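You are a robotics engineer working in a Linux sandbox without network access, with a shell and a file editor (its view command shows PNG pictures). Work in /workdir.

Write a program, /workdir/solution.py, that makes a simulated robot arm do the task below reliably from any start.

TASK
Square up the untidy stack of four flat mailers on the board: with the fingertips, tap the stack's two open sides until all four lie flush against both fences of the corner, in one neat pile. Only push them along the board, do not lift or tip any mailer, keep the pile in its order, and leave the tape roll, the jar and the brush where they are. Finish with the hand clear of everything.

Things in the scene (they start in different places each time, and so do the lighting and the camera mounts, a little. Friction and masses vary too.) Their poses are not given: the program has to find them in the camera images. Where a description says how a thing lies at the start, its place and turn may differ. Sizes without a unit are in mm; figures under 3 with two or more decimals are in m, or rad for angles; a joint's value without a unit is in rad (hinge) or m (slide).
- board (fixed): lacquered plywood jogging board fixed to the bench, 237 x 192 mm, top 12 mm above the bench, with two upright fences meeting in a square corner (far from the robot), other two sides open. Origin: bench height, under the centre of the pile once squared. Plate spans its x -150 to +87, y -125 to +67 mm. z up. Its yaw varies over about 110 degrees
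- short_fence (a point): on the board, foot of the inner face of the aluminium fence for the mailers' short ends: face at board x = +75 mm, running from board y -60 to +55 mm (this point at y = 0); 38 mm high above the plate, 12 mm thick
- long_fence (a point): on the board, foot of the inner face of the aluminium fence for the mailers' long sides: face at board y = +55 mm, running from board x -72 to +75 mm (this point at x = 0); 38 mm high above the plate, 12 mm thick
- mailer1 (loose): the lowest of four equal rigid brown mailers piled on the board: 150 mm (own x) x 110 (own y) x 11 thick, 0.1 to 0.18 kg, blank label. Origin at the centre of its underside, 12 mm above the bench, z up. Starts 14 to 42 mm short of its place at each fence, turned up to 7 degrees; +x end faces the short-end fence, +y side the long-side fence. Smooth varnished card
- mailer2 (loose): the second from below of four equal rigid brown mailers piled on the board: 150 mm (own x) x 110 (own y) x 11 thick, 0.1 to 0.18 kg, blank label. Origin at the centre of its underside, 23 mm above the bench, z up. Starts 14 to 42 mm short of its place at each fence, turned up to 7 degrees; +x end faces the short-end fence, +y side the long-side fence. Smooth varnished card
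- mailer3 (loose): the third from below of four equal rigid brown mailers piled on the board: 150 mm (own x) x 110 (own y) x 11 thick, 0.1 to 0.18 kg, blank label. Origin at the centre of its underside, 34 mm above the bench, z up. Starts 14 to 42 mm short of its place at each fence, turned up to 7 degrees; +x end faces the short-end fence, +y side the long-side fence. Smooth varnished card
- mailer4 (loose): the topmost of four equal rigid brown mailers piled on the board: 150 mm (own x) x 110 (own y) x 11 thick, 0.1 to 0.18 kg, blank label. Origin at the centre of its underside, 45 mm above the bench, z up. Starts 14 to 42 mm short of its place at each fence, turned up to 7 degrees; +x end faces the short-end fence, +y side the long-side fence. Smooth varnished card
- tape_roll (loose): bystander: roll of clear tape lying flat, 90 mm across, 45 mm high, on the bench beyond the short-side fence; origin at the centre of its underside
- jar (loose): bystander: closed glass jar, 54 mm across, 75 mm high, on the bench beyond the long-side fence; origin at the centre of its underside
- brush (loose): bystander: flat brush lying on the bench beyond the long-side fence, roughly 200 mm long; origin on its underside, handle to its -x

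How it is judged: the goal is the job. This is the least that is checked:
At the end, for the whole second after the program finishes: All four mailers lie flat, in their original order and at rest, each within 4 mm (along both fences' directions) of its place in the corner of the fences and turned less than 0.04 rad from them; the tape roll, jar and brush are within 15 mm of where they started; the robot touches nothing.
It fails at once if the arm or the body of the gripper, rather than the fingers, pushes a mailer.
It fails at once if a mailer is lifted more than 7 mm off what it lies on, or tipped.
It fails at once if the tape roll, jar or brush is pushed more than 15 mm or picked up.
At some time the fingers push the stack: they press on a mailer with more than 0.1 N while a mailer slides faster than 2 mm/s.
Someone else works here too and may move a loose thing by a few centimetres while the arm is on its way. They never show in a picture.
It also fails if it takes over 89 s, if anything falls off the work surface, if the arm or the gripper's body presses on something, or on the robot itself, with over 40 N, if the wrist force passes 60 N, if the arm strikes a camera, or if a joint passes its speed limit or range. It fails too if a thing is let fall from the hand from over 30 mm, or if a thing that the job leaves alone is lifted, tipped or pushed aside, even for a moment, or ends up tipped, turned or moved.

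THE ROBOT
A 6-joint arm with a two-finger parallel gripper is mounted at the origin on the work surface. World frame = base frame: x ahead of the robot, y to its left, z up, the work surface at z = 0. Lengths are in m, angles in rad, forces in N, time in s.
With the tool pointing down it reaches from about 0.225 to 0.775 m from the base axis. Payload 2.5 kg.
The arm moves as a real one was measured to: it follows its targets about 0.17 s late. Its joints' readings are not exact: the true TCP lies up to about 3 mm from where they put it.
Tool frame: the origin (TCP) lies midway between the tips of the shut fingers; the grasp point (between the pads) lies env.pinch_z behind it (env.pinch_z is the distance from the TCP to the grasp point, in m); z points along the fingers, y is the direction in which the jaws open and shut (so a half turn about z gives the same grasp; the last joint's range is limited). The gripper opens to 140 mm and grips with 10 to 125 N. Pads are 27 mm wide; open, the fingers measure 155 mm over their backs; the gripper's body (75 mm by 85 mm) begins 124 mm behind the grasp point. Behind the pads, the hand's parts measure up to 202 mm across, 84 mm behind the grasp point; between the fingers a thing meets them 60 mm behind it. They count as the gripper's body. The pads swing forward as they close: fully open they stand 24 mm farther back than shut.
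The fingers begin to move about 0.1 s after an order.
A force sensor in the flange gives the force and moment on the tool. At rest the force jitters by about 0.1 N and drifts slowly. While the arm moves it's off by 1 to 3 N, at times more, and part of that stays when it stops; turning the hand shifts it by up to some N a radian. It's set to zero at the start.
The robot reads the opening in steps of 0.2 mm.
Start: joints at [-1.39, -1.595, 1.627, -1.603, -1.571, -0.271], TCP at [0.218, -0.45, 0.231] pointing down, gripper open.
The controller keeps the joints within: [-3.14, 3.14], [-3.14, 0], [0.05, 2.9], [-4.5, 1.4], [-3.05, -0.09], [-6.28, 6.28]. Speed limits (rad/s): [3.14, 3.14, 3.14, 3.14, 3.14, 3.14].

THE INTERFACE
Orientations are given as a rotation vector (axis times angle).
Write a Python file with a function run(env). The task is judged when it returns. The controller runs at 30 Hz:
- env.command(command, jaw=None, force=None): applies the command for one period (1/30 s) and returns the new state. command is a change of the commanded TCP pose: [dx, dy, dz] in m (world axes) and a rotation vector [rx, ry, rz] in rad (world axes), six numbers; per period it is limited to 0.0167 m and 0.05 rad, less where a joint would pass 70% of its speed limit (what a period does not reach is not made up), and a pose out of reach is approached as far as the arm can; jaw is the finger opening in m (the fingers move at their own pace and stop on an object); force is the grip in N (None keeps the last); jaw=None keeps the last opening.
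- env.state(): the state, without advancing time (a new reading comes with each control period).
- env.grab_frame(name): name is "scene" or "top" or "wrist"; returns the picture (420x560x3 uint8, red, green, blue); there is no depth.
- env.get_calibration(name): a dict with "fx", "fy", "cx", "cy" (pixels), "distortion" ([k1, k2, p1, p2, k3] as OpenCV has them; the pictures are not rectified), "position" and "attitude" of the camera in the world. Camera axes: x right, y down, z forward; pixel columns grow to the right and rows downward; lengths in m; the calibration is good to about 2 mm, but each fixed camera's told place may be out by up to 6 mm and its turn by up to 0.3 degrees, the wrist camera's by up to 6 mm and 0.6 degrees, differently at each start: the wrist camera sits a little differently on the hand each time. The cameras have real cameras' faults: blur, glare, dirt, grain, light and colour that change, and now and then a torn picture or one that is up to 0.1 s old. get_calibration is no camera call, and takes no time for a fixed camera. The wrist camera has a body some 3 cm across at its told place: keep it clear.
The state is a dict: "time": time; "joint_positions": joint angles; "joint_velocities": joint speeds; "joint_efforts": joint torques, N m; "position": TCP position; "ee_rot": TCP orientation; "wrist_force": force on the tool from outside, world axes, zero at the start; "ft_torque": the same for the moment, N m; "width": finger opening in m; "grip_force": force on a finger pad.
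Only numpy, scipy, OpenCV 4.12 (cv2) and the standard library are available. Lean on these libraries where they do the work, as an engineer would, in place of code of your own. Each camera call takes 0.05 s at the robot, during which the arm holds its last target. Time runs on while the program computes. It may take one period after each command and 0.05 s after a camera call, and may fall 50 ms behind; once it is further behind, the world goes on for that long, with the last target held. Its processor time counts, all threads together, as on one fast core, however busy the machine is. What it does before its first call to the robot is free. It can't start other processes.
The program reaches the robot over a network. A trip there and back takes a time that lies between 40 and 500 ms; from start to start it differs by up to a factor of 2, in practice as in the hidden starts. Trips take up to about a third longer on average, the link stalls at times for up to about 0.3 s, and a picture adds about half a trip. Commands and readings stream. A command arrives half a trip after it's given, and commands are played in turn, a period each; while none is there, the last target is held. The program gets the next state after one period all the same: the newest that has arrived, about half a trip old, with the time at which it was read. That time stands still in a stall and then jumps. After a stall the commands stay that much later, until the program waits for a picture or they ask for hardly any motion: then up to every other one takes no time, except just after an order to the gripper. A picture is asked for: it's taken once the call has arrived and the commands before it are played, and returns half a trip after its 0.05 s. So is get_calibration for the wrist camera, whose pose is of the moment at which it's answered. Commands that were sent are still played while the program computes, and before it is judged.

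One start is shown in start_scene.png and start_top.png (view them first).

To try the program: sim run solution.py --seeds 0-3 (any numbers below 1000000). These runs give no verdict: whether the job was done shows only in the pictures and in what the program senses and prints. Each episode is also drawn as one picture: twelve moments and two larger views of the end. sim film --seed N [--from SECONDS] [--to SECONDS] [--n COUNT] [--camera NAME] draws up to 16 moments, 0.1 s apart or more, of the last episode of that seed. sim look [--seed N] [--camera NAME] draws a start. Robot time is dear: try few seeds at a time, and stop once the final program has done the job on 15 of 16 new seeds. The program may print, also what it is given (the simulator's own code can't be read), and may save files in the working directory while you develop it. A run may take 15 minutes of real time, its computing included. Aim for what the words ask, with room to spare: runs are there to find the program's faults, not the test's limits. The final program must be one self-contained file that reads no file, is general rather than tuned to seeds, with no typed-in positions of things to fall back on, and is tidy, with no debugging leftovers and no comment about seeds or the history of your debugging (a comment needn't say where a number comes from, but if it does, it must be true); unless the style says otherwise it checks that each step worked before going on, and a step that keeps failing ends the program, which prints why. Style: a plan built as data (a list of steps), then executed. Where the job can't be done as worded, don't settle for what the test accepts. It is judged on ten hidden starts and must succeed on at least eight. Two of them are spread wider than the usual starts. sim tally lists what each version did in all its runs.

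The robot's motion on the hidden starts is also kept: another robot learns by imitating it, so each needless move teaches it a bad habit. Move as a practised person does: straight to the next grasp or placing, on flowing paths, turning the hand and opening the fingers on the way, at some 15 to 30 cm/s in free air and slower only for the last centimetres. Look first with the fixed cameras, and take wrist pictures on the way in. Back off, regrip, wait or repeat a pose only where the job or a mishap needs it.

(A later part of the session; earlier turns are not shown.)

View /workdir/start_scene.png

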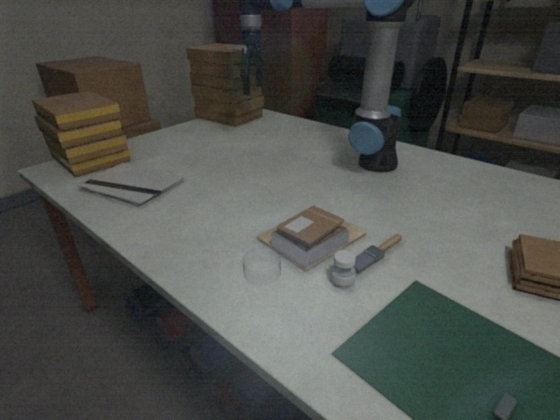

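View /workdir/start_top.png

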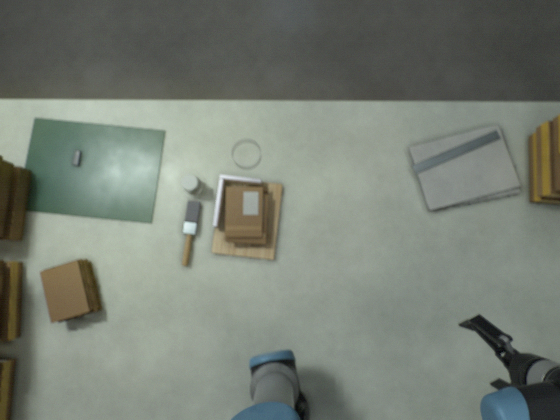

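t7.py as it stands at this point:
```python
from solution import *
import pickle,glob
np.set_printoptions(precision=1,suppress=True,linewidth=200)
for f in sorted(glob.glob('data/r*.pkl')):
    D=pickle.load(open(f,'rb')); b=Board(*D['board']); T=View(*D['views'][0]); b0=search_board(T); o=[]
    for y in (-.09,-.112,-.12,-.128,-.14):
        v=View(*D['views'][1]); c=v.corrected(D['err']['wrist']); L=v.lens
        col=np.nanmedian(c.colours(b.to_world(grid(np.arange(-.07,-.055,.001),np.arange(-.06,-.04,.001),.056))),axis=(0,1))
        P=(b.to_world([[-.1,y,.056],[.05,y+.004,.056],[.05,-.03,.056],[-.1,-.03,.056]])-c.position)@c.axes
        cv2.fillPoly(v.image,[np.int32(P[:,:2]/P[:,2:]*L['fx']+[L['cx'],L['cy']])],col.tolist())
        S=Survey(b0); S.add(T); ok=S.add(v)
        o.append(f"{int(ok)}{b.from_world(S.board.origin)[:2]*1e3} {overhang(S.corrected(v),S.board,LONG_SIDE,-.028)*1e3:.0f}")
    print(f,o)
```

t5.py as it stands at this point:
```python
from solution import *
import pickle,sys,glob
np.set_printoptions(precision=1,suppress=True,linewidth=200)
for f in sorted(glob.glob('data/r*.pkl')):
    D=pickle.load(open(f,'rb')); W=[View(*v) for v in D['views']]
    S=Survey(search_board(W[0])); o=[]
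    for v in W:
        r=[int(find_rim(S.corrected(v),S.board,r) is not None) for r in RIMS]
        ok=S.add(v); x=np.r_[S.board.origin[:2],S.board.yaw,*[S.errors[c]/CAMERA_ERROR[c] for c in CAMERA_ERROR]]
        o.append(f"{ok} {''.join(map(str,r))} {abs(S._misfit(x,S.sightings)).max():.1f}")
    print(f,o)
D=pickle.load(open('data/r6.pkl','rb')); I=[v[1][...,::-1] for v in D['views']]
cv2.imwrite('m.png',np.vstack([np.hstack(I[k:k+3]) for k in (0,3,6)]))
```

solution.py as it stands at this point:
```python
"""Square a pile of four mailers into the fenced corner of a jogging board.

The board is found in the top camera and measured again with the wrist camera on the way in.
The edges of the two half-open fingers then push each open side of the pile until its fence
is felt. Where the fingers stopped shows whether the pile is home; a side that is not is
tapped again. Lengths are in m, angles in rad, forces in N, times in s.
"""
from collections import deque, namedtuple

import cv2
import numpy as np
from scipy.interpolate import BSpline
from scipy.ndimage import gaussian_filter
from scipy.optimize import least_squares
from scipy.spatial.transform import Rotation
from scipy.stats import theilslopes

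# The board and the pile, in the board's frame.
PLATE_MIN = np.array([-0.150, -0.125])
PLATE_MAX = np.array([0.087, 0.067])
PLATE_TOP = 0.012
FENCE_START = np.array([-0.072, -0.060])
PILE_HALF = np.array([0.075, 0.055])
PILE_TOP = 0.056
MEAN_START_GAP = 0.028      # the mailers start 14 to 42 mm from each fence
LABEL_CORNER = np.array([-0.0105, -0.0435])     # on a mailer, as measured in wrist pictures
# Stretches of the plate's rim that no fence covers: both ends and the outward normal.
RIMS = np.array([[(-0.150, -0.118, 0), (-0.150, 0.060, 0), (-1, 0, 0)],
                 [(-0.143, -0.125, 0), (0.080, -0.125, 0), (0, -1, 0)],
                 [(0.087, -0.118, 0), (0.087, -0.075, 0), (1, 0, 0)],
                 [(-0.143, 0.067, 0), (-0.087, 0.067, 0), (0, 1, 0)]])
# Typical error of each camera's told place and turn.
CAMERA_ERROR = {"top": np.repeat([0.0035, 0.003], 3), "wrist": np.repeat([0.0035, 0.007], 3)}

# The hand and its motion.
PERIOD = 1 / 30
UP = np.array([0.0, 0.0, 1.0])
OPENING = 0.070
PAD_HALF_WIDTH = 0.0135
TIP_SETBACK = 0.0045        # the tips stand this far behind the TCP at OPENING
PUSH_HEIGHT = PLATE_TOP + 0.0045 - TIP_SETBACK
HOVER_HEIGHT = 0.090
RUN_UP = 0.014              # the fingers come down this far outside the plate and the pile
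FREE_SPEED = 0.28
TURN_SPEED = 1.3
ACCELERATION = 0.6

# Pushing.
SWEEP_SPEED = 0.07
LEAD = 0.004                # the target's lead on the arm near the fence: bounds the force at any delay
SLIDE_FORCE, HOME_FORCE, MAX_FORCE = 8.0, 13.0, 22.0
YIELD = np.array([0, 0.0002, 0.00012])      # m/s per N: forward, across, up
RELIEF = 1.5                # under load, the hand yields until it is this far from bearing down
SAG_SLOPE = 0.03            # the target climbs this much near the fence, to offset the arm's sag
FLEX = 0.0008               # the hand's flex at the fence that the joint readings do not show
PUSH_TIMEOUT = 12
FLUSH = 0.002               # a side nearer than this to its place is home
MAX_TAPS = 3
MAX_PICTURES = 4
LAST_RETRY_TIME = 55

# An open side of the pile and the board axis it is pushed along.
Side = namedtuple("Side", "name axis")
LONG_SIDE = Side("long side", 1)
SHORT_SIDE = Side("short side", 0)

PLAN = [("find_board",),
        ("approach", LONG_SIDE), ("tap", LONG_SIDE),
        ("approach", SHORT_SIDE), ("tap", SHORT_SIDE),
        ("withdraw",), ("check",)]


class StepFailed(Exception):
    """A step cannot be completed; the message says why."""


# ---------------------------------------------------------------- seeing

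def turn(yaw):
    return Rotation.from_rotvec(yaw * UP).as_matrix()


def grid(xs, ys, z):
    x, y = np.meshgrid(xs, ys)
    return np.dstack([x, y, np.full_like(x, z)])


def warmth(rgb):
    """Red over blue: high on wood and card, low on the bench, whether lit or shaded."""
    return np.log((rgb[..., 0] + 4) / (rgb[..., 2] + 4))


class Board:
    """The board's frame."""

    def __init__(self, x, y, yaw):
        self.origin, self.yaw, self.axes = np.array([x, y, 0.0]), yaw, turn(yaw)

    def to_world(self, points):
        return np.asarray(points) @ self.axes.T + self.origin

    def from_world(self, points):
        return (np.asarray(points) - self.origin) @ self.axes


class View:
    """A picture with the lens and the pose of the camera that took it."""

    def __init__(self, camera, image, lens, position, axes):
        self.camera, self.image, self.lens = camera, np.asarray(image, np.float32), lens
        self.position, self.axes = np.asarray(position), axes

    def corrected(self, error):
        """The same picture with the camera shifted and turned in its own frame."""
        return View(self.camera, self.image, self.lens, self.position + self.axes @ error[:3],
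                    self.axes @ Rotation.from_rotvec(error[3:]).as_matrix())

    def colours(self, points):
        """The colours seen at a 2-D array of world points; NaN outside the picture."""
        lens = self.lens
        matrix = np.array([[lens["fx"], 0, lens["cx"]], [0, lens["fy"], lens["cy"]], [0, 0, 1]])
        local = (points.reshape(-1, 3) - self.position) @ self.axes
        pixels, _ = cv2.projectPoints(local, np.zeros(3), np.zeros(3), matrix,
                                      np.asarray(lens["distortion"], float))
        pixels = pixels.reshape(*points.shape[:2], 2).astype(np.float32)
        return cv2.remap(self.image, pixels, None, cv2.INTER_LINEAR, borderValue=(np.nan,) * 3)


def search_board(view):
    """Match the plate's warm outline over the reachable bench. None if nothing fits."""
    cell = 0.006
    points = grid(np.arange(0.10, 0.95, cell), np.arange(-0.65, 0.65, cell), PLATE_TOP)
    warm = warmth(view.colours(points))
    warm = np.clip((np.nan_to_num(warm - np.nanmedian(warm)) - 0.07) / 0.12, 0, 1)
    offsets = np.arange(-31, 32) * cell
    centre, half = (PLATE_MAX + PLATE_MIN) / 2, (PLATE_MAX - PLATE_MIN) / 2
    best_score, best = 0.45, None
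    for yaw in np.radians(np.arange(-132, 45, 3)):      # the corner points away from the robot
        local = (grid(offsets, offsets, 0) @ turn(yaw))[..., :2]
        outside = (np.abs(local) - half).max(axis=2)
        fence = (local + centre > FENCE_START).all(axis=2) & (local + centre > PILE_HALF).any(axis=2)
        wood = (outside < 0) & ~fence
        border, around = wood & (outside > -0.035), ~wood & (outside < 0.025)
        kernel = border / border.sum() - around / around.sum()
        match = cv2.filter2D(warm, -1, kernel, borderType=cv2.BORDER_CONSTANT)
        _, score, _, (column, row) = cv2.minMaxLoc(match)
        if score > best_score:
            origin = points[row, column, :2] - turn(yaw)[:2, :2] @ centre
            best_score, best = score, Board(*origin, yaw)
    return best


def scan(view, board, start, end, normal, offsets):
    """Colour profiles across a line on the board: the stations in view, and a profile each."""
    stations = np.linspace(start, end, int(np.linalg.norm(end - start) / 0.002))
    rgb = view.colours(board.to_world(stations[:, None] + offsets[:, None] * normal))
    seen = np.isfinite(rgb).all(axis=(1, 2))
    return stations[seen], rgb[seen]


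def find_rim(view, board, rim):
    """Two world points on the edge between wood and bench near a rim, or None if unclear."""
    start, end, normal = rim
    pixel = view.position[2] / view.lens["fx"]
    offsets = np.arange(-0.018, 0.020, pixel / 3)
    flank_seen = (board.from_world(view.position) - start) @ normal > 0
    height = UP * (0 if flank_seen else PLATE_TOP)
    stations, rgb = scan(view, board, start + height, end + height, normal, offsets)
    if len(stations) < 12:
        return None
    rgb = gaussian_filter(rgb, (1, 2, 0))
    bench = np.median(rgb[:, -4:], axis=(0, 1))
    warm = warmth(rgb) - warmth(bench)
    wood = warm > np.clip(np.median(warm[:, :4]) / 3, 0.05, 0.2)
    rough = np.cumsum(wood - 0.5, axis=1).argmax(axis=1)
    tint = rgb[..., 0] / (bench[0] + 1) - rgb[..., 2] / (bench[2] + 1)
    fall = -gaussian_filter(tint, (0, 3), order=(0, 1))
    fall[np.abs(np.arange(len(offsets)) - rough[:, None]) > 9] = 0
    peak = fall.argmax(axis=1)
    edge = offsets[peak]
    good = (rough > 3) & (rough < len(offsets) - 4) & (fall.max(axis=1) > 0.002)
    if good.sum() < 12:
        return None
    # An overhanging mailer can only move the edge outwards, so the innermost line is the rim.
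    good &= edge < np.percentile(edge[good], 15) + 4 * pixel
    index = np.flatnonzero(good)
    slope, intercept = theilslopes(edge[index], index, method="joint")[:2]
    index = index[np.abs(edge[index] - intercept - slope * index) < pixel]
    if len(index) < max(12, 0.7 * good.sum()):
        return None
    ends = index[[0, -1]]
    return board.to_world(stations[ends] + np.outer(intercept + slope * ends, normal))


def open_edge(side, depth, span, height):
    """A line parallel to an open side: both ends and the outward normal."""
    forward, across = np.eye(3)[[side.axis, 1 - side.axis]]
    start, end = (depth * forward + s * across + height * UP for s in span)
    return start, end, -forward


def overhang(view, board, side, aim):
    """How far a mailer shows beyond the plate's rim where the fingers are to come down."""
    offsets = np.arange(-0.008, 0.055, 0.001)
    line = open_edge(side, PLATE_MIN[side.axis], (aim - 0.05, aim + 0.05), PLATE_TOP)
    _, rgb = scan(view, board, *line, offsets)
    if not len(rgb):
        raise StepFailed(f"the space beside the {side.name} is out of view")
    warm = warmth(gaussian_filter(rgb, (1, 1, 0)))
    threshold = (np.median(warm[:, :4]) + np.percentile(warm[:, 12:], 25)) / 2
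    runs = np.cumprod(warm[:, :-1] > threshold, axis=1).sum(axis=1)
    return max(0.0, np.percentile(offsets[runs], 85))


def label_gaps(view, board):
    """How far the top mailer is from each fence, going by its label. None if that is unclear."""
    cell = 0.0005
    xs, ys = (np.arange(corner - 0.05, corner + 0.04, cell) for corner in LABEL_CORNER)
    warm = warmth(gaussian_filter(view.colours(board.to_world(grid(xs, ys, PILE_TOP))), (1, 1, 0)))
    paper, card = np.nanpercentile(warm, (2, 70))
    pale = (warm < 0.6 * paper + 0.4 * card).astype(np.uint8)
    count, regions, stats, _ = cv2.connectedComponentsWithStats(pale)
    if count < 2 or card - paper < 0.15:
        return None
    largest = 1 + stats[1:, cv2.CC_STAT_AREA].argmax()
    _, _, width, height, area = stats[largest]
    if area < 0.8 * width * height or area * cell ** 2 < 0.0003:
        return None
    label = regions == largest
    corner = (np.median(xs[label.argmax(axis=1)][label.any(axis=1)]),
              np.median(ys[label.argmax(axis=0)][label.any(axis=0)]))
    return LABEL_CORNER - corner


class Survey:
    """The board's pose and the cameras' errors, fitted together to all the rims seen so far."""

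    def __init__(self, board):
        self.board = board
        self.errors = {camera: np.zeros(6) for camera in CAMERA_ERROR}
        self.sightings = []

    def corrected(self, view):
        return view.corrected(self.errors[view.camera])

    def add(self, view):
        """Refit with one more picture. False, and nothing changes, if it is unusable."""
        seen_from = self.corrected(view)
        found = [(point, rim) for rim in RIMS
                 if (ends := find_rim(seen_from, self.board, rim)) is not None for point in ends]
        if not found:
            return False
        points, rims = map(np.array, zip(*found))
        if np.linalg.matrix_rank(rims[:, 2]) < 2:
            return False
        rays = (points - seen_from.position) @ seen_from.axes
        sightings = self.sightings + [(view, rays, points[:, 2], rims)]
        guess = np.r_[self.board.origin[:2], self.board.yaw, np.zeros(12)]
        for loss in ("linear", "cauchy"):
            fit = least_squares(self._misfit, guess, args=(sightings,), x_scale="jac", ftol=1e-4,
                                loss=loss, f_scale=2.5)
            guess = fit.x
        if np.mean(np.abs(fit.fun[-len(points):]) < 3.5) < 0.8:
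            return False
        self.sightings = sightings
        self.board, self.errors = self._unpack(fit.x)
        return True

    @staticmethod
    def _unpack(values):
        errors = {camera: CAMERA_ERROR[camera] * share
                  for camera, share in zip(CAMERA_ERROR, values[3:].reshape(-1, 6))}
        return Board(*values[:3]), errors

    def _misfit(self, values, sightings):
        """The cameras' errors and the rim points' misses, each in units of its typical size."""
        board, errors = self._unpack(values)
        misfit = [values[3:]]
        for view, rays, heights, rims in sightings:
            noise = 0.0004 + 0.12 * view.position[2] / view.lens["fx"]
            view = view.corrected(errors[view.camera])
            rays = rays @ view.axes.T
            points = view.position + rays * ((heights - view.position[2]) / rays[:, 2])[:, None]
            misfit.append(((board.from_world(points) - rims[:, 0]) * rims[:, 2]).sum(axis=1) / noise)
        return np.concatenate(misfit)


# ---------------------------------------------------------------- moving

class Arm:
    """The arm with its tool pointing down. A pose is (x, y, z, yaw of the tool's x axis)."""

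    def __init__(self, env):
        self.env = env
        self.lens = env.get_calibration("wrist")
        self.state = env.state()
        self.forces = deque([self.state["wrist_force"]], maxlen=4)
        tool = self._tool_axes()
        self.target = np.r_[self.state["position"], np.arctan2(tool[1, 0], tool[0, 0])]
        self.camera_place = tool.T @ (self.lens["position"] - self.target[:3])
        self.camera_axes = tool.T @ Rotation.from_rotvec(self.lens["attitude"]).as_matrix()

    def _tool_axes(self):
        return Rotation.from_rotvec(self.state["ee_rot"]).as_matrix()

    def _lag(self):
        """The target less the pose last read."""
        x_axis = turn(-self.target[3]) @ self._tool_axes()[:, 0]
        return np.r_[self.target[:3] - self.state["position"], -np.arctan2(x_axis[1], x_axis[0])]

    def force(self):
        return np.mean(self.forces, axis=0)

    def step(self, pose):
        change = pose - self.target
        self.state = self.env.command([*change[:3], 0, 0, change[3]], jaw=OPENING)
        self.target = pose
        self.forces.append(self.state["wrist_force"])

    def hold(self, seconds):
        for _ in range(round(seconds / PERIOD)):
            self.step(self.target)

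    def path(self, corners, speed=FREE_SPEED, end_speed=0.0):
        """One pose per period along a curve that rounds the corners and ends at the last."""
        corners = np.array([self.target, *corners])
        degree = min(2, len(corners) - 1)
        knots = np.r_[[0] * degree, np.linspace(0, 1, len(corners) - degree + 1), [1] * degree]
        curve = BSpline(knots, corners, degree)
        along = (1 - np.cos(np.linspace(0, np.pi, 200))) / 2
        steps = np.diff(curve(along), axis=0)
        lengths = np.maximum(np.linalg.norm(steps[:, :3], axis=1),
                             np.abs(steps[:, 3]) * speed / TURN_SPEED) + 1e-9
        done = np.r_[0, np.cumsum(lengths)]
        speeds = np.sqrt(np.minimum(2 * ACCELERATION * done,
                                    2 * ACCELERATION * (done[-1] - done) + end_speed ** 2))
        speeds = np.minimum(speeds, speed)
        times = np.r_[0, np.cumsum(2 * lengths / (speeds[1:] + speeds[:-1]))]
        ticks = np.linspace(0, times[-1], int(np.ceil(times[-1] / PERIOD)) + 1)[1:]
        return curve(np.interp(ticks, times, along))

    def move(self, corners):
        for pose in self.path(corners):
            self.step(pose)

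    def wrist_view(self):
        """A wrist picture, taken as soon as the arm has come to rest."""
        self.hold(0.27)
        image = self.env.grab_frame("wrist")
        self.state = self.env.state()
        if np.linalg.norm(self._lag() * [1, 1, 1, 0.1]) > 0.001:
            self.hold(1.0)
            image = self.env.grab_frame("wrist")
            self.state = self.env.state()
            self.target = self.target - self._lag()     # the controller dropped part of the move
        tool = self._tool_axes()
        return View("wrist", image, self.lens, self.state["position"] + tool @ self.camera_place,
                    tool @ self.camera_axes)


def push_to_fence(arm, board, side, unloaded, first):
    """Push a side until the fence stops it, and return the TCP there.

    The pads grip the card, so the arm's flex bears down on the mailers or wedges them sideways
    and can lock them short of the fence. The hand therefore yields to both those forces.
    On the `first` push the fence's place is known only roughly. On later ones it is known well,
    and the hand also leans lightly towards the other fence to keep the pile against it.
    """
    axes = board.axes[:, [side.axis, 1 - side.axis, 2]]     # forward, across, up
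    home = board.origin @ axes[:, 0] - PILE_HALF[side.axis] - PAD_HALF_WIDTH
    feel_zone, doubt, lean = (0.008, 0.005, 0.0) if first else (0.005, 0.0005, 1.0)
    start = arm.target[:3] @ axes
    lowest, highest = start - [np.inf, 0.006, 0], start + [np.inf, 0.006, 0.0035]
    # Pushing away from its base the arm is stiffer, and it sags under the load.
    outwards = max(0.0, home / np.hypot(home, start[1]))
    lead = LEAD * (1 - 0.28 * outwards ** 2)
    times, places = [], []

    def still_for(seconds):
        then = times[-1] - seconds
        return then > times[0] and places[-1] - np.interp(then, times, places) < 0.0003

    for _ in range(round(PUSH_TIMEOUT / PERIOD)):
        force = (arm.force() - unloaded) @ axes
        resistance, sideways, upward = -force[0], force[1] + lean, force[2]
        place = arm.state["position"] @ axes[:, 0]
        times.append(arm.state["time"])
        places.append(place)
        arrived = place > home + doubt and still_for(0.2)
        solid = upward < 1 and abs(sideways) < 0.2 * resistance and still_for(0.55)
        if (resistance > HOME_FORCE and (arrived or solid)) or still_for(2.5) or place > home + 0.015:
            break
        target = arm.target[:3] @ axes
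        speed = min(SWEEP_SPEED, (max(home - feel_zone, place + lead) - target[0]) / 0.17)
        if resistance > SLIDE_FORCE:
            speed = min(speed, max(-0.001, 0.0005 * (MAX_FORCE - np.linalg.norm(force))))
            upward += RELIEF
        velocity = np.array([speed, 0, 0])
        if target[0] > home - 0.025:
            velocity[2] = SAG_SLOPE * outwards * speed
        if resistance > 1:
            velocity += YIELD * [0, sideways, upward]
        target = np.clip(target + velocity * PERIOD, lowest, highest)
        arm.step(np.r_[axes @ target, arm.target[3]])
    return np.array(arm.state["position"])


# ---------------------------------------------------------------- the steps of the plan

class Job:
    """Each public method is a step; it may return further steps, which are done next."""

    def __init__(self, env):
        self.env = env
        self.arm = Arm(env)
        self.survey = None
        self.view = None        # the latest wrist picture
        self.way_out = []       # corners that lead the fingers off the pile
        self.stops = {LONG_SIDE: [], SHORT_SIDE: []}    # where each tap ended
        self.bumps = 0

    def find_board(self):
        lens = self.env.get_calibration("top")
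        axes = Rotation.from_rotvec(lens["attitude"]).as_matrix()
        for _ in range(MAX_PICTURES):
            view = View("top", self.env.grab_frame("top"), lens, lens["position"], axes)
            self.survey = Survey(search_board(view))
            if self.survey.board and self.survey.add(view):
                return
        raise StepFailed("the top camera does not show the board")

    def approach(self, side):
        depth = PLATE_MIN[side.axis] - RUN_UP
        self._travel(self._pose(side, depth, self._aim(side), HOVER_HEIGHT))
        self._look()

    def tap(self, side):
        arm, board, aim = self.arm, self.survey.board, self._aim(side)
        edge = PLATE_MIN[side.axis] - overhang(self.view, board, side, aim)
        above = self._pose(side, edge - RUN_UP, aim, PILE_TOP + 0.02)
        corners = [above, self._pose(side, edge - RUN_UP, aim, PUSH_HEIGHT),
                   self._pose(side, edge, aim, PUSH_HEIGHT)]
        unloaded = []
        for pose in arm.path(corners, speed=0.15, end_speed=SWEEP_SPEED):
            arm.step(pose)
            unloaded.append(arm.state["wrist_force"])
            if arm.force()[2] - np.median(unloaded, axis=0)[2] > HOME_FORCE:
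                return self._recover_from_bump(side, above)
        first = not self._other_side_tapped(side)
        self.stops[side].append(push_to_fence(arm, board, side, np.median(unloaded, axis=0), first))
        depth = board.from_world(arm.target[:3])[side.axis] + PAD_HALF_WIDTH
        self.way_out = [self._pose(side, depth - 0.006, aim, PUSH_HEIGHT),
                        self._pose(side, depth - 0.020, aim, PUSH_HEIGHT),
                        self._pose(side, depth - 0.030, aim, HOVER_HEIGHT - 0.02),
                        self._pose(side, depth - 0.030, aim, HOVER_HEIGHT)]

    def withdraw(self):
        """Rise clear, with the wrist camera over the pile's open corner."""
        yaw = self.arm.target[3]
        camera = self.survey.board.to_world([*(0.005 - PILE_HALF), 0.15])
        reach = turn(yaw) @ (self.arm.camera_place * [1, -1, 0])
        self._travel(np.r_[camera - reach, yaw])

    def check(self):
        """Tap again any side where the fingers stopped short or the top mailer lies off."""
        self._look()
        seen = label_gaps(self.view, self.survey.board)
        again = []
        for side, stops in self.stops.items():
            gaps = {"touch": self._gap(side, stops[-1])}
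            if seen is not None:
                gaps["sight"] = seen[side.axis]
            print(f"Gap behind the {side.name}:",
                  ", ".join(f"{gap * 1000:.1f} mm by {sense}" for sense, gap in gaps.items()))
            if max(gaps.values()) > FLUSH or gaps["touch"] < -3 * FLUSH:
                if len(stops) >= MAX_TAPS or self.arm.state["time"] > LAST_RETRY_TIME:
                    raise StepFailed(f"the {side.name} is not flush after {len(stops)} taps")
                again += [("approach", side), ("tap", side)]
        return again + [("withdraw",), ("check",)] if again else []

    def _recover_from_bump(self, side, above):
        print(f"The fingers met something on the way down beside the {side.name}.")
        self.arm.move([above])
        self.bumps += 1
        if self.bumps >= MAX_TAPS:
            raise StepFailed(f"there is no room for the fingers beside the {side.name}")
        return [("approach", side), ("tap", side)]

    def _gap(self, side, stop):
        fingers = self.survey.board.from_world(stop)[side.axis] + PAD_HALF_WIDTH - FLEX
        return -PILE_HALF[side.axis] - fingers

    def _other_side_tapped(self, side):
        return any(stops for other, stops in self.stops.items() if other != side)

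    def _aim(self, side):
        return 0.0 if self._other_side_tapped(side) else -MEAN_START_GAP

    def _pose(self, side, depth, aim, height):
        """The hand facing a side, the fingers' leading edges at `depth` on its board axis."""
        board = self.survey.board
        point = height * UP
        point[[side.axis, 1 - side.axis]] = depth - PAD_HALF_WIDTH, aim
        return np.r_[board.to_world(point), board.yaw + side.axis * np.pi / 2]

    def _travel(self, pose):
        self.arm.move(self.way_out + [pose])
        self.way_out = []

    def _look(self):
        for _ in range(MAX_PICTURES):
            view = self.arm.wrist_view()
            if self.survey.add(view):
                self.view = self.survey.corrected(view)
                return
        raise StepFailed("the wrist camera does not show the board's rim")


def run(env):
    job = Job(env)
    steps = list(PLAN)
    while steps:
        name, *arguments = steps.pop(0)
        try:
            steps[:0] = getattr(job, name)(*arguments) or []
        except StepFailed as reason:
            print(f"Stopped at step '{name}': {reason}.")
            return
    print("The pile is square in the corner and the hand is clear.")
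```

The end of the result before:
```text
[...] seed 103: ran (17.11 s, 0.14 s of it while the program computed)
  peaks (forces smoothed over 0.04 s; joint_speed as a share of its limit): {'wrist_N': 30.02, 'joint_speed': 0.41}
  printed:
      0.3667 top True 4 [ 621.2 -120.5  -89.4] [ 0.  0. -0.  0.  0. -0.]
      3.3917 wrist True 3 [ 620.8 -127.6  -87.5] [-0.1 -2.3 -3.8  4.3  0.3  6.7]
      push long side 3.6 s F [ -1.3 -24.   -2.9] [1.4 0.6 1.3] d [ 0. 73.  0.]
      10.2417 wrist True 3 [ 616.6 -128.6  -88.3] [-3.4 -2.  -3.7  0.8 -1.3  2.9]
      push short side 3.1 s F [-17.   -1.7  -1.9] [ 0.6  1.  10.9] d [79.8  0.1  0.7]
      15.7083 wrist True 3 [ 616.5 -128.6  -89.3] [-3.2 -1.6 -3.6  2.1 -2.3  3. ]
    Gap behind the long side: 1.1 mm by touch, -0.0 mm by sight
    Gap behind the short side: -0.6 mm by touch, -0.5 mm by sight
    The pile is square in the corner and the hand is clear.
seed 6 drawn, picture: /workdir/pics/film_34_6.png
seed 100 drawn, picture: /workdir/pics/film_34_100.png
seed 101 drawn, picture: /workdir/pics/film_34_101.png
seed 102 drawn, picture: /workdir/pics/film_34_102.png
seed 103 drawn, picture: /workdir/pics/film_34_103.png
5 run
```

```bash
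cd /workdir; python3 - <<'E'
s=open('solution.py').read()
s=s.replace("    bench = np.median(rgb[:, -4:], axis=(0, 1))\n","""    beyond = rgb[:, -4:].mean(axis=1)
    bench = np.median(beyond[warmth(beyond) < np.percentile(warmth(beyond), 10) + 0.15], axis=0)
""")
a=s.index("        found = [(point, rim)"); b=s.index("        rays = (points - seen_from")
s=s[:a]+'''        found = [(point, index) for index, rim in enumerate(RIMS)
                 if (ends := find_rim(seen_from, self.board, rim)) is not None for point in ends]
        # If the rims disagree, leave one out, starting with those a mailer can hide.
        return any(self._refit(view, [(point, RIMS[index]) for point, index in found if index != skip])
                   for skip in (None, *range(len(RIMS))))

    def _refit(self, view, found):
        if not found:
            return False
        points, rims = map(np.array, zip(*found))
        if np.linalg.matrix_rank(rims[:, 2]) < 2:
            return False
        seen_from = self.corrected(view)
'''+s[b:]
s=s.replace("feel_zone, doubt, lean = (0.008, 0.005, 0.0) if first else (0.005, 0.0005, 1.0)","feel_zone, lean = (0.008, 0.0) if first else (0.004, 1.0)")
s=s.replace("        arrived = place > home + doubt and still_for(0.2)\n","")
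s=s.replace("""        solid = upward < 1 and abs(sideways) < 0.2 * resistance and still_for(0.55)
        if (resistance > HOME_FORCE and (arrived or solid)) or""","""        square = resistance > HOME_FORCE and upward < 1 and abs(sideways) < 0.2 * resistance
        if (square and still_for(0.55)) or""")
s=s.replace("np.percentile(warm[:, 12:], 25)","np.percentile(warm[:, 12:], 15)")
open('solution.py','w').write(s)
E
python3 t7.py; python3 t5.py; cat solution.py
```

```text
data/r0.pkl ['1[-0.6  2.4] 0', '1[-0.6  2.4] 0', '1[-0.3  2. ] 2', '1[-0.6  2.4] 12', '1[-0.5  2.4] 27']
data/r1.pkl ['1[-2.3  2.8] 1', '1[-2.3  2.8] 1', '1[-2.   2.6] 2', '1[-2.2  2.8] 12', '1[-2.2  2.8] 26']
data/r100.pkl ['1[3.3 0.1] 1', '1[3.3 0.1] 1', '1[3.5 0.1] 2', '1[3.2 0.1] 12', '1[3.2 0.1] 25']
data/r101.pkl ['1[ 3.7 -1.5] 0', '1[ 3.7 -1.5] 0', '1[ 3.9 -1.6] 1', '1[ 3.7 -1.5] 11', '1[ 3.7 -1.5] 25']
data/r102.pkl ['1[0.5 6.9] 1', '1[0.5 6.9] 1', '1[0.9 6.7] 1', '1[0.5 6.9] 11', '1[0.5 6.9] 25']
data/r103.pkl ['1[4.2 1.4] 1', '1[4.2 1.4] 1', '1[4.4 1. ] 2', '1[4.  1.1] 12', '1[4. 1.] 26']
data/r11.pkl ['1[ 1.4 -3.6] 1', '1[ 1.4 -3.6] 1', '1[ 1.6 -3.4] 1', '1[ 1.4 -3.5] 11', '1[ 1.5 -3.4] 24']
data/r2.pkl ['1[0.2 2.4] 1', '1[0.2 2.4] 1', '0[-2.  10.8] 18', '1[0.2 2.4] 13', '1[0.2 2.5] 27']
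data/r3.pkl ['1[3.4 1.2] 1', '1[3.4 1.2] 1', '1[3.7 1.7] 2', '1[3.4 1.1] 10', '1[3.4 1.1] 24']
data/r4.pkl ['1[-0.2  2.3] 1', '1[-0.2  2.3] 1', '1[-0.1  2.4] 1', '1[-0.2  2.3] 11', '1[-0.2  2.3] 24']
data/r5.pkl ['1[1.9 4.7] 1', '1[1.9 4.7] 1', '1[2.1 5.1] 1', '1[1.9 4.7] 10', '1[1.9 4.7] 24']
data/r6.pkl ['1[2.7 1.7] 1', '1[2.4 6.2] 7', '1[2.9 2.1] 1', '1[2.7 1.6] 10', '1[2.7 1.6] 24']
data/r7.pkl ['1[-1.6  1.4] 1', '1[-1.6  1.4] 1', '0[-0.2  2. ] 4', '1[-1.6  1.4] 11', '1[-1.6  1.4] 25']
data/r9.pkl ['1[5.4 2.2] 2', '1[5.4 2.2] 2', '1[5.6 2.2] 2', '1[5.4 2.1] 11', '1[5.4 2.1] 25']
data/r0.pkl ['True 1111 0.7', 'True 1110 0.9', 'True 1101 1.2', 'True 1101 1.3']
data/r1.pkl ['True 1111 1.1', 'True 1110 1.2', 'True 1101 1.7', 'True 1101 2.2']
data/r100.pkl ['True 1111 0.7', 'True 1110 0.9', 'True 1101 1.3', 'True 1101 1.4']
data/r101.pkl ['True 1111 2.0', 'True 1110 2.2', 'True 1101 3.1', 'True 1101 3.9']
data/r102.pkl ['True 1111 0.8', 'True 1110 2.2', 'True 1101 1.8', 'True 1101 2.0']
data/r103.pkl ['True 1111 1.8', 'True 1110 1.7', 'True 1101 1.9', 'True 1101 1.9']
data/r11.pkl ['True 1111 1.3', 'True 1110 1.6', 'True 1101 2.1', 'True 1101 2.6']
data/r2.pkl ['True 1111 1.8', 'True 1110 1.7', 'True 1101 1.8', 'True 1101 1.7']
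data/r3.pkl ['True 1111 2.1', 'True 1110 2.2', 'True 1101 2.2', 'True 1101 2.2']
data/r4.pkl ['True 1111 2.0', 'True 1110 2.2', 'True 1101 2.0', 'True 1101 2.0']
data/r5.pkl ['True 1111 0.8', 'True 1110 1.3', 'True 1101 1.5', 'True 1101 1.4']
data/r6.pkl ['True 1111 1.1', 'True 1110 1.1', 'True 1101 1.5', 'True 1101 2.7']
data/r7.pkl ['True 1111 1.7', 'True 1110 1.7', 'True 1101 3.1', 'True 1101 2.9']
data/r9.pkl ['True 1111 1.6', 'True 1110 1.8', 'True 1101 1.9', 'True 1101 1.8']
"""Square a pile of four mailers into the fenced corner of a jogging board.

The board is found in the top camera and measured again with the wrist camera on the way in.
The edges of the two half-open fingers then push each open side of the pile until its fence
is felt. Where the fingers stopped shows whether the pile is home; a side that is not is
tapped again. Lengths are in m, angles in rad, forces in N, times in s.
"""
from collections import deque, namedtuple

import cv2
import numpy as np
from scipy.interpolate import BSpline
from scipy.ndimage import gaussian_filter
from scipy.optimize import least_squares
from scipy.spatial.transform import Rotation
from scipy.stats import theilslopes

# The board and the pile, in the board's frame.
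PLATE_MIN = np.array([-0.150, -0.125])
PLATE_MAX = np.array([0.087, 0.067])
PLATE_TOP = 0.012
FENCE_START = np.array([-0.072, -0.060])
PILE_HALF = np.array([0.075, 0.055])
PILE_TOP = 0.056
MEAN_START_GAP = 0.028      # the mailers start 14 to 42 mm from each fence
LABEL_CORNER = np.array([-0.0105, -0.0435])     # on a mailer, as measured in wrist pictures
# Stretches of the plate's rim that no fence covers: both ends and the outward normal.
RIMS = np.array([[(-0.150, -0.118, 0), (-0.150, 0.060, 0), (-1, 0, 0)],
                 [(-0.143, -0.125, 0), (0.080, -0.125, 0), (0, -1, 0)],
                 [(0.087, -0.118, 0), (0.087, -0.075, 0), (1, 0, 0)],
                 [(-0.143, 0.067, 0), (-0.087, 0.067, 0), (0, 1, 0)]])
# Typical error of each camera's told place and turn.
CAMERA_ERROR = {"top": np.repeat([0.0035, 0.003], 3), "wrist": np.repeat([0.0035, 0.007], 3)}

# The hand and its motion.
PERIOD = 1 / 30
UP = np.array([0.0, 0.0, 1.0])
OPENING = 0.070
PAD_HALF_WIDTH = 0.0135
TIP_SETBACK = 0.0045        # the tips stand this far behind the TCP at OPENING
PUSH_HEIGHT = PLATE_TOP + 0.0045 - TIP_SETBACK
HOVER_HEIGHT = 0.090
RUN_UP = 0.014              # the fingers come down this far outside the plate and the pile
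FREE_SPEED = 0.28
TURN_SPEED = 1.3
ACCELERATION = 0.6

# Pushing.
SWEEP_SPEED = 0.07
LEAD = 0.004                # the target's lead on the arm near the fence: bounds the force at any delay
SLIDE_FORCE, HOME_FORCE, MAX_FORCE = 8.0, 13.0, 22.0
YIELD = np.array([0, 0.0002, 0.00012])      # m/s per N: forward, across, up
RELIEF = 1.5                # under load, the hand yields until it is this far from bearing down
SAG_SLOPE = 0.03            # the target climbs this much near the fence, to offset the arm's sag
FLEX = 0.0008               # the hand's flex at the fence that the joint readings do not show
PUSH_TIMEOUT = 12
FLUSH = 0.002               # a side nearer than this to its place is home
MAX_TAPS = 3
MAX_PICTURES = 4
LAST_RETRY_TIME = 55

# An open side of the pile and the board axis it is pushed along.
Side = namedtuple("Side", "name axis")
LONG_SIDE = Side("long side", 1)
SHORT_SIDE = Side("short side", 0)

PLAN = [("find_board",),
        ("approach", LONG_SIDE), ("tap", LONG_SIDE),
        ("approach", SHORT_SIDE), ("tap", SHORT_SIDE),
        ("withdraw",), ("check",)]


class StepFailed(Exception):
    """A step cannot be completed; the message says why."""


# ---------------------------------------------------------------- seeing

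def turn(yaw):
    return Rotation.from_rotvec(yaw * UP).as_matrix()


def grid(xs, ys, z):
    x, y = np.meshgrid(xs, ys)
    return np.dstack([x, y, np.full_like(x, z)])


def warmth(rgb):
    """Red over blue: high on wood and card, low on the bench, whether lit or shaded."""
    return np.log((rgb[..., 0] + 4) / (rgb[..., 2] + 4))


class Board:
    """The board's frame."""

    def __init__(self, x, y, yaw):
        self.origin, self.yaw, self.axes = np.array([x, y, 0.0]), yaw, turn(yaw)

    def to_world(self, points):
        return np.asarray(points) @ self.axes.T + self.origin

    def from_world(self, points):
        return (np.asarray(points) - self.origin) @ self.axes


class View:
    """A picture with the lens and the pose of the camera that took it."""

    def __init__(self, camera, image, lens, position, axes):
        self.camera, self.image, self.lens = camera, np.asarray(image, np.float32), lens
        self.position, self.axes = np.asarray(position), axes

    def corrected(self, error):
        """The same picture with the camera shifted and turned in its own frame."""
        return View(self.camera, self.image, self.lens, self.position + self.axes @ error[:3],
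                    self.axes @ Rotation.from_rotvec(error[3:]).as_matrix())

    def colours(self, points):
        """The colours seen at a 2-D array of world points; NaN outside the picture."""
        lens = self.lens
        matrix = np.array([[lens["fx"], 0, lens["cx"]], [0, lens["fy"], lens["cy"]], [0, 0, 1]])
        local = (points.reshape(-1, 3) - self.position) @ self.axes
        pixels, _ = cv2.projectPoints(local, np.zeros(3), np.zeros(3), matrix,
                                      np.asarray(lens["distortion"], float))
        pixels = pixels.reshape(*points.shape[:2], 2).astype(np.float32)
        return cv2.remap(self.image, pixels, None, cv2.INTER_LINEAR, borderValue=(np.nan,) * 3)


def search_board(view):
    """Match the plate's warm outline over the reachable bench. None if nothing fits."""
    cell = 0.006
    points = grid(np.arange(0.10, 0.95, cell), np.arange(-0.65, 0.65, cell), PLATE_TOP)
    warm = warmth(view.colours(points))
    warm = np.clip((np.nan_to_num(warm - np.nanmedian(warm)) - 0.07) / 0.12, 0, 1)
    offsets = np.arange(-31, 32) * cell
    centre, half = (PLATE_MAX + PLATE_MIN) / 2, (PLATE_MAX - PLATE_MIN) / 2
    best_score, best = 0.45, None
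    for yaw in np.radians(np.arange(-132, 45, 3)):      # the corner points away from the robot
        local = (grid(offsets, offsets, 0) @ turn(yaw))[..., :2]
        outside = (np.abs(local) - half).max(axis=2)
        fence = (local + centre > FENCE_START).all(axis=2) & (local + centre > PILE_HALF).any(axis=2)
        wood = (outside < 0) & ~fence
        border, around = wood & (outside > -0.035), ~wood & (outside < 0.025)
        kernel = border / border.sum() - around / around.sum()
        match = cv2.filter2D(warm, -1, kernel, borderType=cv2.BORDER_CONSTANT)
        _, score, _, (column, row) = cv2.minMaxLoc(match)
        if score > best_score:
            origin = points[row, column, :2] - turn(yaw)[:2, :2] @ centre
            best_score, best = score, Board(*origin, yaw)
    return best


def scan(view, board, start, end, normal, offsets):
    """Colour profiles across a line on the board: the stations in view, and a profile each."""
    stations = np.linspace(start, end, int(np.linalg.norm(end - start) / 0.002))
    rgb = view.colours(board.to_world(stations[:, None] + offsets[:, None] * normal))
    seen = np.isfinite(rgb).all(axis=(1, 2))
    return stations[seen], rgb[seen]


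def find_rim(view, board, rim):
    """Two world points on the edge between wood and bench near a rim, or None if unclear."""
    start, end, normal = rim
    pixel = view.position[2] / view.lens["fx"]
    offsets = np.arange(-0.018, 0.020, pixel / 3)
    flank_seen = (board.from_world(view.position) - start) @ normal > 0
    height = UP * (0 if flank_seen else PLATE_TOP)
    stations, rgb = scan(view, board, start + height, end + height, normal, offsets)
    if len(stations) < 12:
        return None
    rgb = gaussian_filter(rgb, (1, 2, 0))
    beyond = rgb[:, -4:].mean(axis=1)
    bench = np.median(beyond[warmth(beyond) < np.percentile(warmth(beyond), 10) + 0.15], axis=0)
    warm = warmth(rgb) - warmth(bench)
    wood = warm > np.clip(np.median(warm[:, :4]) / 3, 0.05, 0.2)
    rough = np.cumsum(wood - 0.5, axis=1).argmax(axis=1)
    tint = rgb[..., 0] / (bench[0] + 1) - rgb[..., 2] / (bench[2] + 1)
    fall = -gaussian_filter(tint, (0, 3), order=(0, 1))
    fall[np.abs(np.arange(len(offsets)) - rough[:, None]) > 9] = 0
    peak = fall.argmax(axis=1)
    edge = offsets[peak]
    good = (rough > 3) & (rough < len(offsets) - 4) & (fall.max(axis=1) > 0.002)
    if good.sum() < 12:
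        return None
    # An overhanging mailer can only move the edge outwards, so the innermost line is the rim.
    good &= edge < np.percentile(edge[good], 15) + 4 * pixel
    index = np.flatnonzero(good)
    slope, intercept = theilslopes(edge[index], index, method="joint")[:2]
    index = index[np.abs(edge[index] - intercept - slope * index) < pixel]
    if len(index) < max(12, 0.7 * good.sum()):
        return None
    ends = index[[0, -1]]
    return board.to_world(stations[ends] + np.outer(intercept + slope * ends, normal))


def open_edge(side, depth, span, height):
    """A line parallel to an open side: both ends and the outward normal."""
    forward, across = np.eye(3)[[side.axis, 1 - side.axis]]
    start, end = (depth * forward + s * across + height * UP for s in span)
    return start, end, -forward


def overhang(view, board, side, aim):
    """How far a mailer shows beyond the plate's rim where the fingers are to come down."""
    offsets = np.arange(-0.008, 0.055, 0.001)
    line = open_edge(side, PLATE_MIN[side.axis], (aim - 0.05, aim + 0.05), PLATE_TOP)
    _, rgb = scan(view, board, *line, offsets)
    if not len(rgb):
        raise StepFailed(f"the space beside the {side.name} is out of view")
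    warm = warmth(gaussian_filter(rgb, (1, 1, 0)))
    threshold = (np.median(warm[:, :4]) + np.percentile(warm[:, 12:], 15)) / 2
    runs = np.cumprod(warm[:, :-1] > threshold, axis=1).sum(axis=1)
    return max(0.0, np.percentile(offsets[runs], 85))


def label_gaps(view, board):
    """How far the top mailer is from each fence, going by its label. None if that is unclear."""
    cell = 0.0005
    xs, ys = (np.arange(corner - 0.05, corner + 0.04, cell) for corner in LABEL_CORNER)
    warm = warmth(gaussian_filter(view.colours(board.to_world(grid(xs, ys, PILE_TOP))), (1, 1, 0)))
    paper, card = np.nanpercentile(warm, (2, 70))
    pale = (warm < 0.6 * paper + 0.4 * card).astype(np.uint8)
    count, regions, stats, _ = cv2.connectedComponentsWithStats(pale)
    if count < 2 or card - paper < 0.15:
        return None
    largest = 1 + stats[1:, cv2.CC_STAT_AREA].argmax()
    _, _, width, height, area = stats[largest]
    if area < 0.8 * width * height or area * cell ** 2 < 0.0003:
        return None
    label = regions == largest
    corner = (np.median(xs[label.argmax(axis=1)][label.any(axis=1)]),
              np.median(ys[label.argmax(axis=0)][label.any(axis=0)]))
    return LABEL_CORNER - corner


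class Survey:
    """The board's pose and the cameras' errors, fitted together to all the rims seen so far."""

    def __init__(self, board):
        self.board = board
        self.errors = {camera: np.zeros(6) for camera in CAMERA_ERROR}
        self.sightings = []

    def corrected(self, view):
        return view.corrected(self.errors[view.camera])

    def add(self, view):
        """Refit with one more picture. False, and nothing changes, if it is unusable."""
        seen_from = self.corrected(view)
        found = [(point, index) for index, rim in enumerate(RIMS)
                 if (ends := find_rim(seen_from, self.board, rim)) is not None for point in ends]
        # If the rims disagree, leave one out, starting with those a mailer can hide.
        return any(self._refit(view, [(point, RIMS[index]) for point, index in found if index != skip])
                   for skip in (None, *range(len(RIMS))))

    def _refit(self, view, found):
        if not found:
            return False
        points, rims = map(np.array, zip(*found))
        if np.linalg.matrix_rank(rims[:, 2]) < 2:
            return False
        seen_from = self.corrected(view)
        rays = (points - seen_from.position) @ seen_from.axes
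        sightings = self.sightings + [(view, rays, points[:, 2], rims)]
        guess = np.r_[self.board.origin[:2], self.board.yaw, np.zeros(12)]
        for loss in ("linear", "cauchy"):
            fit = least_squares(self._misfit, guess, args=(sightings,), x_scale="jac", ftol=1e-4,
                                loss=loss, f_scale=2.5)
            guess = fit.x
        if np.mean(np.abs(fit.fun[-len(points):]) < 3.5) < 0.8:
            return False
        self.sightings = sightings
        self.board, self.errors = self._unpack(fit.x)
        return True

    @staticmethod
    def _unpack(values):
        errors = {camera: CAMERA_ERROR[camera] * share
                  for camera, share in zip(CAMERA_ERROR, values[3:].reshape(-1, 6))}
        return Board(*values[:3]), errors

    def _misfit(self, values, sightings):
        """The cameras' errors and the rim points' misses, each in units of its typical size."""
        board, errors = self._unpack(values)
        misfit = [values[3:]]
        for view, rays, heights, rims in sightings:
            noise = 0.0004 + 0.12 * view.position[2] / view.lens["fx"]
            view = view.corrected(errors[view.camera])
            rays = rays @ view.axes.T
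            points = view.position + rays * ((heights - view.position[2]) / rays[:, 2])[:, None]
            misfit.append(((board.from_world(points) - rims[:, 0]) * rims[:, 2]).sum(axis=1) / noise)
        return np.concatenate(misfit)


# ---------------------------------------------------------------- moving

class Arm:
    """The arm with its tool pointing down. A pose is (x, y, z, yaw of the tool's x axis)."""

    def __init__(self, env):
        self.env = env
        self.lens = env.get_calibration("wrist")
        self.state = env.state()
        self.forces = deque([self.state["wrist_force"]], maxlen=4)
        tool = self._tool_axes()
        self.target = np.r_[self.state["position"], np.arctan2(tool[1, 0], tool[0, 0])]
        self.camera_place = tool.T @ (self.lens["position"] - self.target[:3])
        self.camera_axes = tool.T @ Rotation.from_rotvec(self.lens["attitude"]).as_matrix()

    def _tool_axes(self):
        return Rotation.from_rotvec(self.state["ee_rot"]).as_matrix()

    def _lag(self):
        """The target less the pose last read."""
        x_axis = turn(-self.target[3]) @ self._tool_axes()[:, 0]
        return np.r_[self.target[:3] - self.state["position"], -np.arctan2(x_axis[1], x_axis[0])]

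    def force(self):
        return np.mean(self.forces, axis=0)

    def step(self, pose):
        change = pose - self.target
        self.state = self.env.command([*change[:3], 0, 0, change[3]], jaw=OPENING)
        self.target = pose
        self.forces.append(self.state["wrist_force"])

    def hold(self, seconds):
        for _ in range(round(seconds / PERIOD)):
            self.step(self.target)

    def path(self, corners, speed=FREE_SPEED, end_speed=0.0):
        """One pose per period along a curve that rounds the corners and ends at the last."""
        corners = np.array([self.target, *corners])
        degree = min(2, len(corners) - 1)
        knots = np.r_[[0] * degree, np.linspace(0, 1, len(corners) - degree + 1), [1] * degree]
        curve = BSpline(knots, corners, degree)
        along = (1 - np.cos(np.linspace(0, np.pi, 200))) / 2
        steps = np.diff(curve(along), axis=0)
        lengths = np.maximum(np.linalg.norm(steps[:, :3], axis=1),
                             np.abs(steps[:, 3]) * speed / TURN_SPEED) + 1e-9
        done = np.r_[0, np.cumsum(lengths)]
        speeds = np.sqrt(np.minimum(2 * ACCELERATION * done,
                                    2 * ACCELERATION * (done[-1] - done) + end_speed ** 2))
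        speeds = np.minimum(speeds, speed)
        times = np.r_[0, np.cumsum(2 * lengths / (speeds[1:] + speeds[:-1]))]
        ticks = np.linspace(0, times[-1], int(np.ceil(times[-1] / PERIOD)) + 1)[1:]
        return curve(np.interp(ticks, times, along))

    def move(self, corners):
        for pose in self.path(corners):
            self.step(pose)

    def wrist_view(self):
        """A wrist picture, taken as soon as the arm has come to rest."""
        self.hold(0.27)
        image = self.env.grab_frame("wrist")
        self.state = self.env.state()
        if np.linalg.norm(self._lag() * [1, 1, 1, 0.1]) > 0.001:
            self.hold(1.0)
            image = self.env.grab_frame("wrist")
            self.state = self.env.state()
            self.target = self.target - self._lag()     # the controller dropped part of the move
        tool = self._tool_axes()
        return View("wrist", image, self.lens, self.state["position"] + tool @ self.camera_place,
                    tool @ self.camera_axes)


def push_to_fence(arm, board, side, unloaded, first):
    """Push a side until the fence stops it, and return the TCP there.

    The pads grip the card, so the arm's flex bears down on the mailers or wedges them sideways
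    and can lock them short of the fence. The hand therefore yields to both those forces.
    On the `first` push the fence's place is known only roughly. On later ones it is known well,
    and the hand also leans lightly towards the other fence to keep the pile against it.
    """
    axes = board.axes[:, [side.axis, 1 - side.axis, 2]]     # forward, across, up
    home = board.origin @ axes[:, 0] - PILE_HALF[side.axis] - PAD_HALF_WIDTH
    feel_zone, lean = (0.008, 0.0) if first else (0.004, 1.0)
    start = arm.target[:3] @ axes
    lowest, highest = start - [np.inf, 0.006, 0], start + [np.inf, 0.006, 0.0035]
    # Pushing away from its base the arm is stiffer, and it sags under the load.
    outwards = max(0.0, home / np.hypot(home, start[1]))
    lead = LEAD * (1 - 0.28 * outwards ** 2)
    times, places = [], []

    def still_for(seconds):
        then = times[-1] - seconds
        return then > times[0] and places[-1] - np.interp(then, times, places) < 0.0003

    for _ in range(round(PUSH_TIMEOUT / PERIOD)):
        force = (arm.force() - unloaded) @ axes
        resistance, sideways, upward = -force[0], force[1] + lean, force[2]
        place = arm.state["position"] @ axes[:, 0]
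        times.append(arm.state["time"])
        places.append(place)
        square = resistance > HOME_FORCE and upward < 1 and abs(sideways) < 0.2 * resistance
        if (square and still_for(0.55)) or still_for(2.5) or place > home + 0.015:
            break
        target = arm.target[:3] @ axes
        speed = min(SWEEP_SPEED, (max(home - feel_zone, place + lead) - target[0]) / 0.17)
        if resistance > SLIDE_FORCE:
            speed = min(speed, max(-0.001, 0.0005 * (MAX_FORCE - np.linalg.norm(force))))
            upward += RELIEF
        velocity = np.array([speed, 0, 0])
        if target[0] > home - 0.025:
            velocity[2] = SAG_SLOPE * outwards * speed
        if resistance > 1:
            velocity += YIELD * [0, sideways, upward]
        target = np.clip(target + velocity * PERIOD, lowest, highest)
        arm.step(np.r_[axes @ target, arm.target[3]])
    return np.array(arm.state["position"])


# ---------------------------------------------------------------- the steps of the plan

class Job:
    """Each public method is a step; it may return further steps, which are done next."""

    def __init__(self, env):
        self.env = env
        self.arm = Arm(env)
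        self.survey = None
        self.view = None        # the latest wrist picture
        self.way_out = []       # corners that lead the fingers off the pile
        self.stops = {LONG_SIDE: [], SHORT_SIDE: []}    # where each tap ended
        self.bumps = 0

    def find_board(self):
        lens = self.env.get_calibration("top")
        axes = Rotation.from_rotvec(lens["attitude"]).as_matrix()
        for _ in range(MAX_PICTURES):
            view = View("top", self.env.grab_frame("top"), lens, lens["position"], axes)
            self.survey = Survey(search_board(view))
            if self.survey.board and self.survey.add(view):
                return
        raise StepFailed("the top camera does not show the board")

    def approach(self, side):
        depth = PLATE_MIN[side.axis] - RUN_UP
        self._travel(self._pose(side, depth, self._aim(side), HOVER_HEIGHT))
        self._look()

    def tap(self, side):
        arm, board, aim = self.arm, self.survey.board, self._aim(side)
        edge = PLATE_MIN[side.axis] - overhang(self.view, board, side, aim)
        above = self._pose(side, edge - RUN_UP, aim, PILE_TOP + 0.02)
        corners = [above, self._pose(side, edge - RUN_UP, aim, PUSH_HEIGHT),
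                   self._pose(side, edge, aim, PUSH_HEIGHT)]
        unloaded = []
        for pose in arm.path(corners, speed=0.15, end_speed=SWEEP_SPEED):
            arm.step(pose)
            unloaded.append(arm.state["wrist_force"])
            if arm.force()[2] - np.median(unloaded, axis=0)[2] > HOME_FORCE:
                return self._recover_from_bump(side, above)
        first = not self._other_side_tapped(side)
        self.stops[side].append(push_to_fence(arm, board, side, np.median(unloaded, axis=0), first))
        depth = board.from_world(arm.target[:3])[side.axis] + PAD_HALF_WIDTH
        self.way_out = [self._pose(side, depth - 0.006, aim, PUSH_HEIGHT),
                        self._pose(side, depth - 0.020, aim, PUSH_HEIGHT),
                        self._pose(side, depth - 0.030, aim, HOVER_HEIGHT - 0.02),
                        self._pose(side, depth - 0.030, aim, HOVER_HEIGHT)]

    def withdraw(self):
        """Rise clear, with the wrist camera over the pile's open corner."""
        yaw = self.arm.target[3]
        camera = self.survey.board.to_world([*(0.005 - PILE_HALF), 0.15])
        reach = turn(yaw) @ (self.arm.camera_place * [1, -1, 0])
        self._travel(np.r_[camera - reach, yaw])

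    def check(self):
        """Tap again any side where the fingers stopped short or the top mailer lies off."""
        self._look()
        seen = label_gaps(self.view, self.survey.board)
        again = []
        for side, stops in self.stops.items():
            gaps = {"touch": self._gap(side, stops[-1])}
            if seen is not None:
                gaps["sight"] = seen[side.axis]
            print(f"Gap behind the {side.name}:",
                  ", ".join(f"{gap * 1000:.1f} mm by {sense}" for sense, gap in gaps.items()))
            if max(gaps.values()) > FLUSH or gaps["touch"] < -3 * FLUSH:
                if len(stops) >= MAX_TAPS or self.arm.state["time"] > LAST_RETRY_TIME:
                    raise StepFailed(f"the {side.name} is not flush after {len(stops)} taps")
                again += [("approach", side), ("tap", side)]
        return again + [("withdraw",), ("check",)] if again else []

    def _recover_from_bump(self, side, above):
        print(f"The fingers met something on the way down beside the {side.name}.")
        self.arm.move([above])
        self.bumps += 1
        if self.bumps >= MAX_TAPS:
            raise StepFailed(f"there is no room for the fingers beside the {side.name}")
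        return [("approach", side), ("tap", side)]

    def _gap(self, side, stop):
        fingers = self.survey.board.from_world(stop)[side.axis] + PAD_HALF_WIDTH - FLEX
        return -PILE_HALF[side.axis] - fingers

    def _other_side_tapped(self, side):
        return any(stops for other, stops in self.stops.items() if other != side)

    def _aim(self, side):
        return 0.0 if self._other_side_tapped(side) else -MEAN_START_GAP

    def _pose(self, side, depth, aim, height):
        """The hand facing a side, the fingers' leading edges at `depth` on its board axis."""
        board = self.survey.board
        point = height * UP
        point[[side.axis, 1 - side.axis]] = depth - PAD_HALF_WIDTH, aim
        return np.r_[board.to_world(point), board.yaw + side.axis * np.pi / 2]

    def _travel(self, pose):
        self.arm.move(self.way_out + [pose])
        self.way_out = []

    def _look(self):
        for _ in range(MAX_PICTURES):
            view = self.arm.wrist_view()
            if self.survey.add(view):
                self.view = self.survey.corrected(view)
                return
        raise StepFailed("the wrist camera does not show the board's rim")


def run(env):
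    job = Job(env)
    steps = list(PLAN)
    while steps:
        name, *arguments = steps.pop(0)
        try:
            steps[:0] = getattr(job, name)(*arguments) or []
        except StepFailed as reason:
            print(f"Stopped at step '{name}': {reason}.")
            return
    print("The pile is square in the corner and the hand is clear.")
Traceback (most recent call last):
  File "/workdir/t5.py", line 13, in <module>
    cv2.imwrite('m.png',np.vstack([np.hstack(I[k:k+3]) for k in (0,3,6)]))
                                   ~~~~~~~~~^^^^^^^^^^
ValueError: need at least one array to concatenate
```

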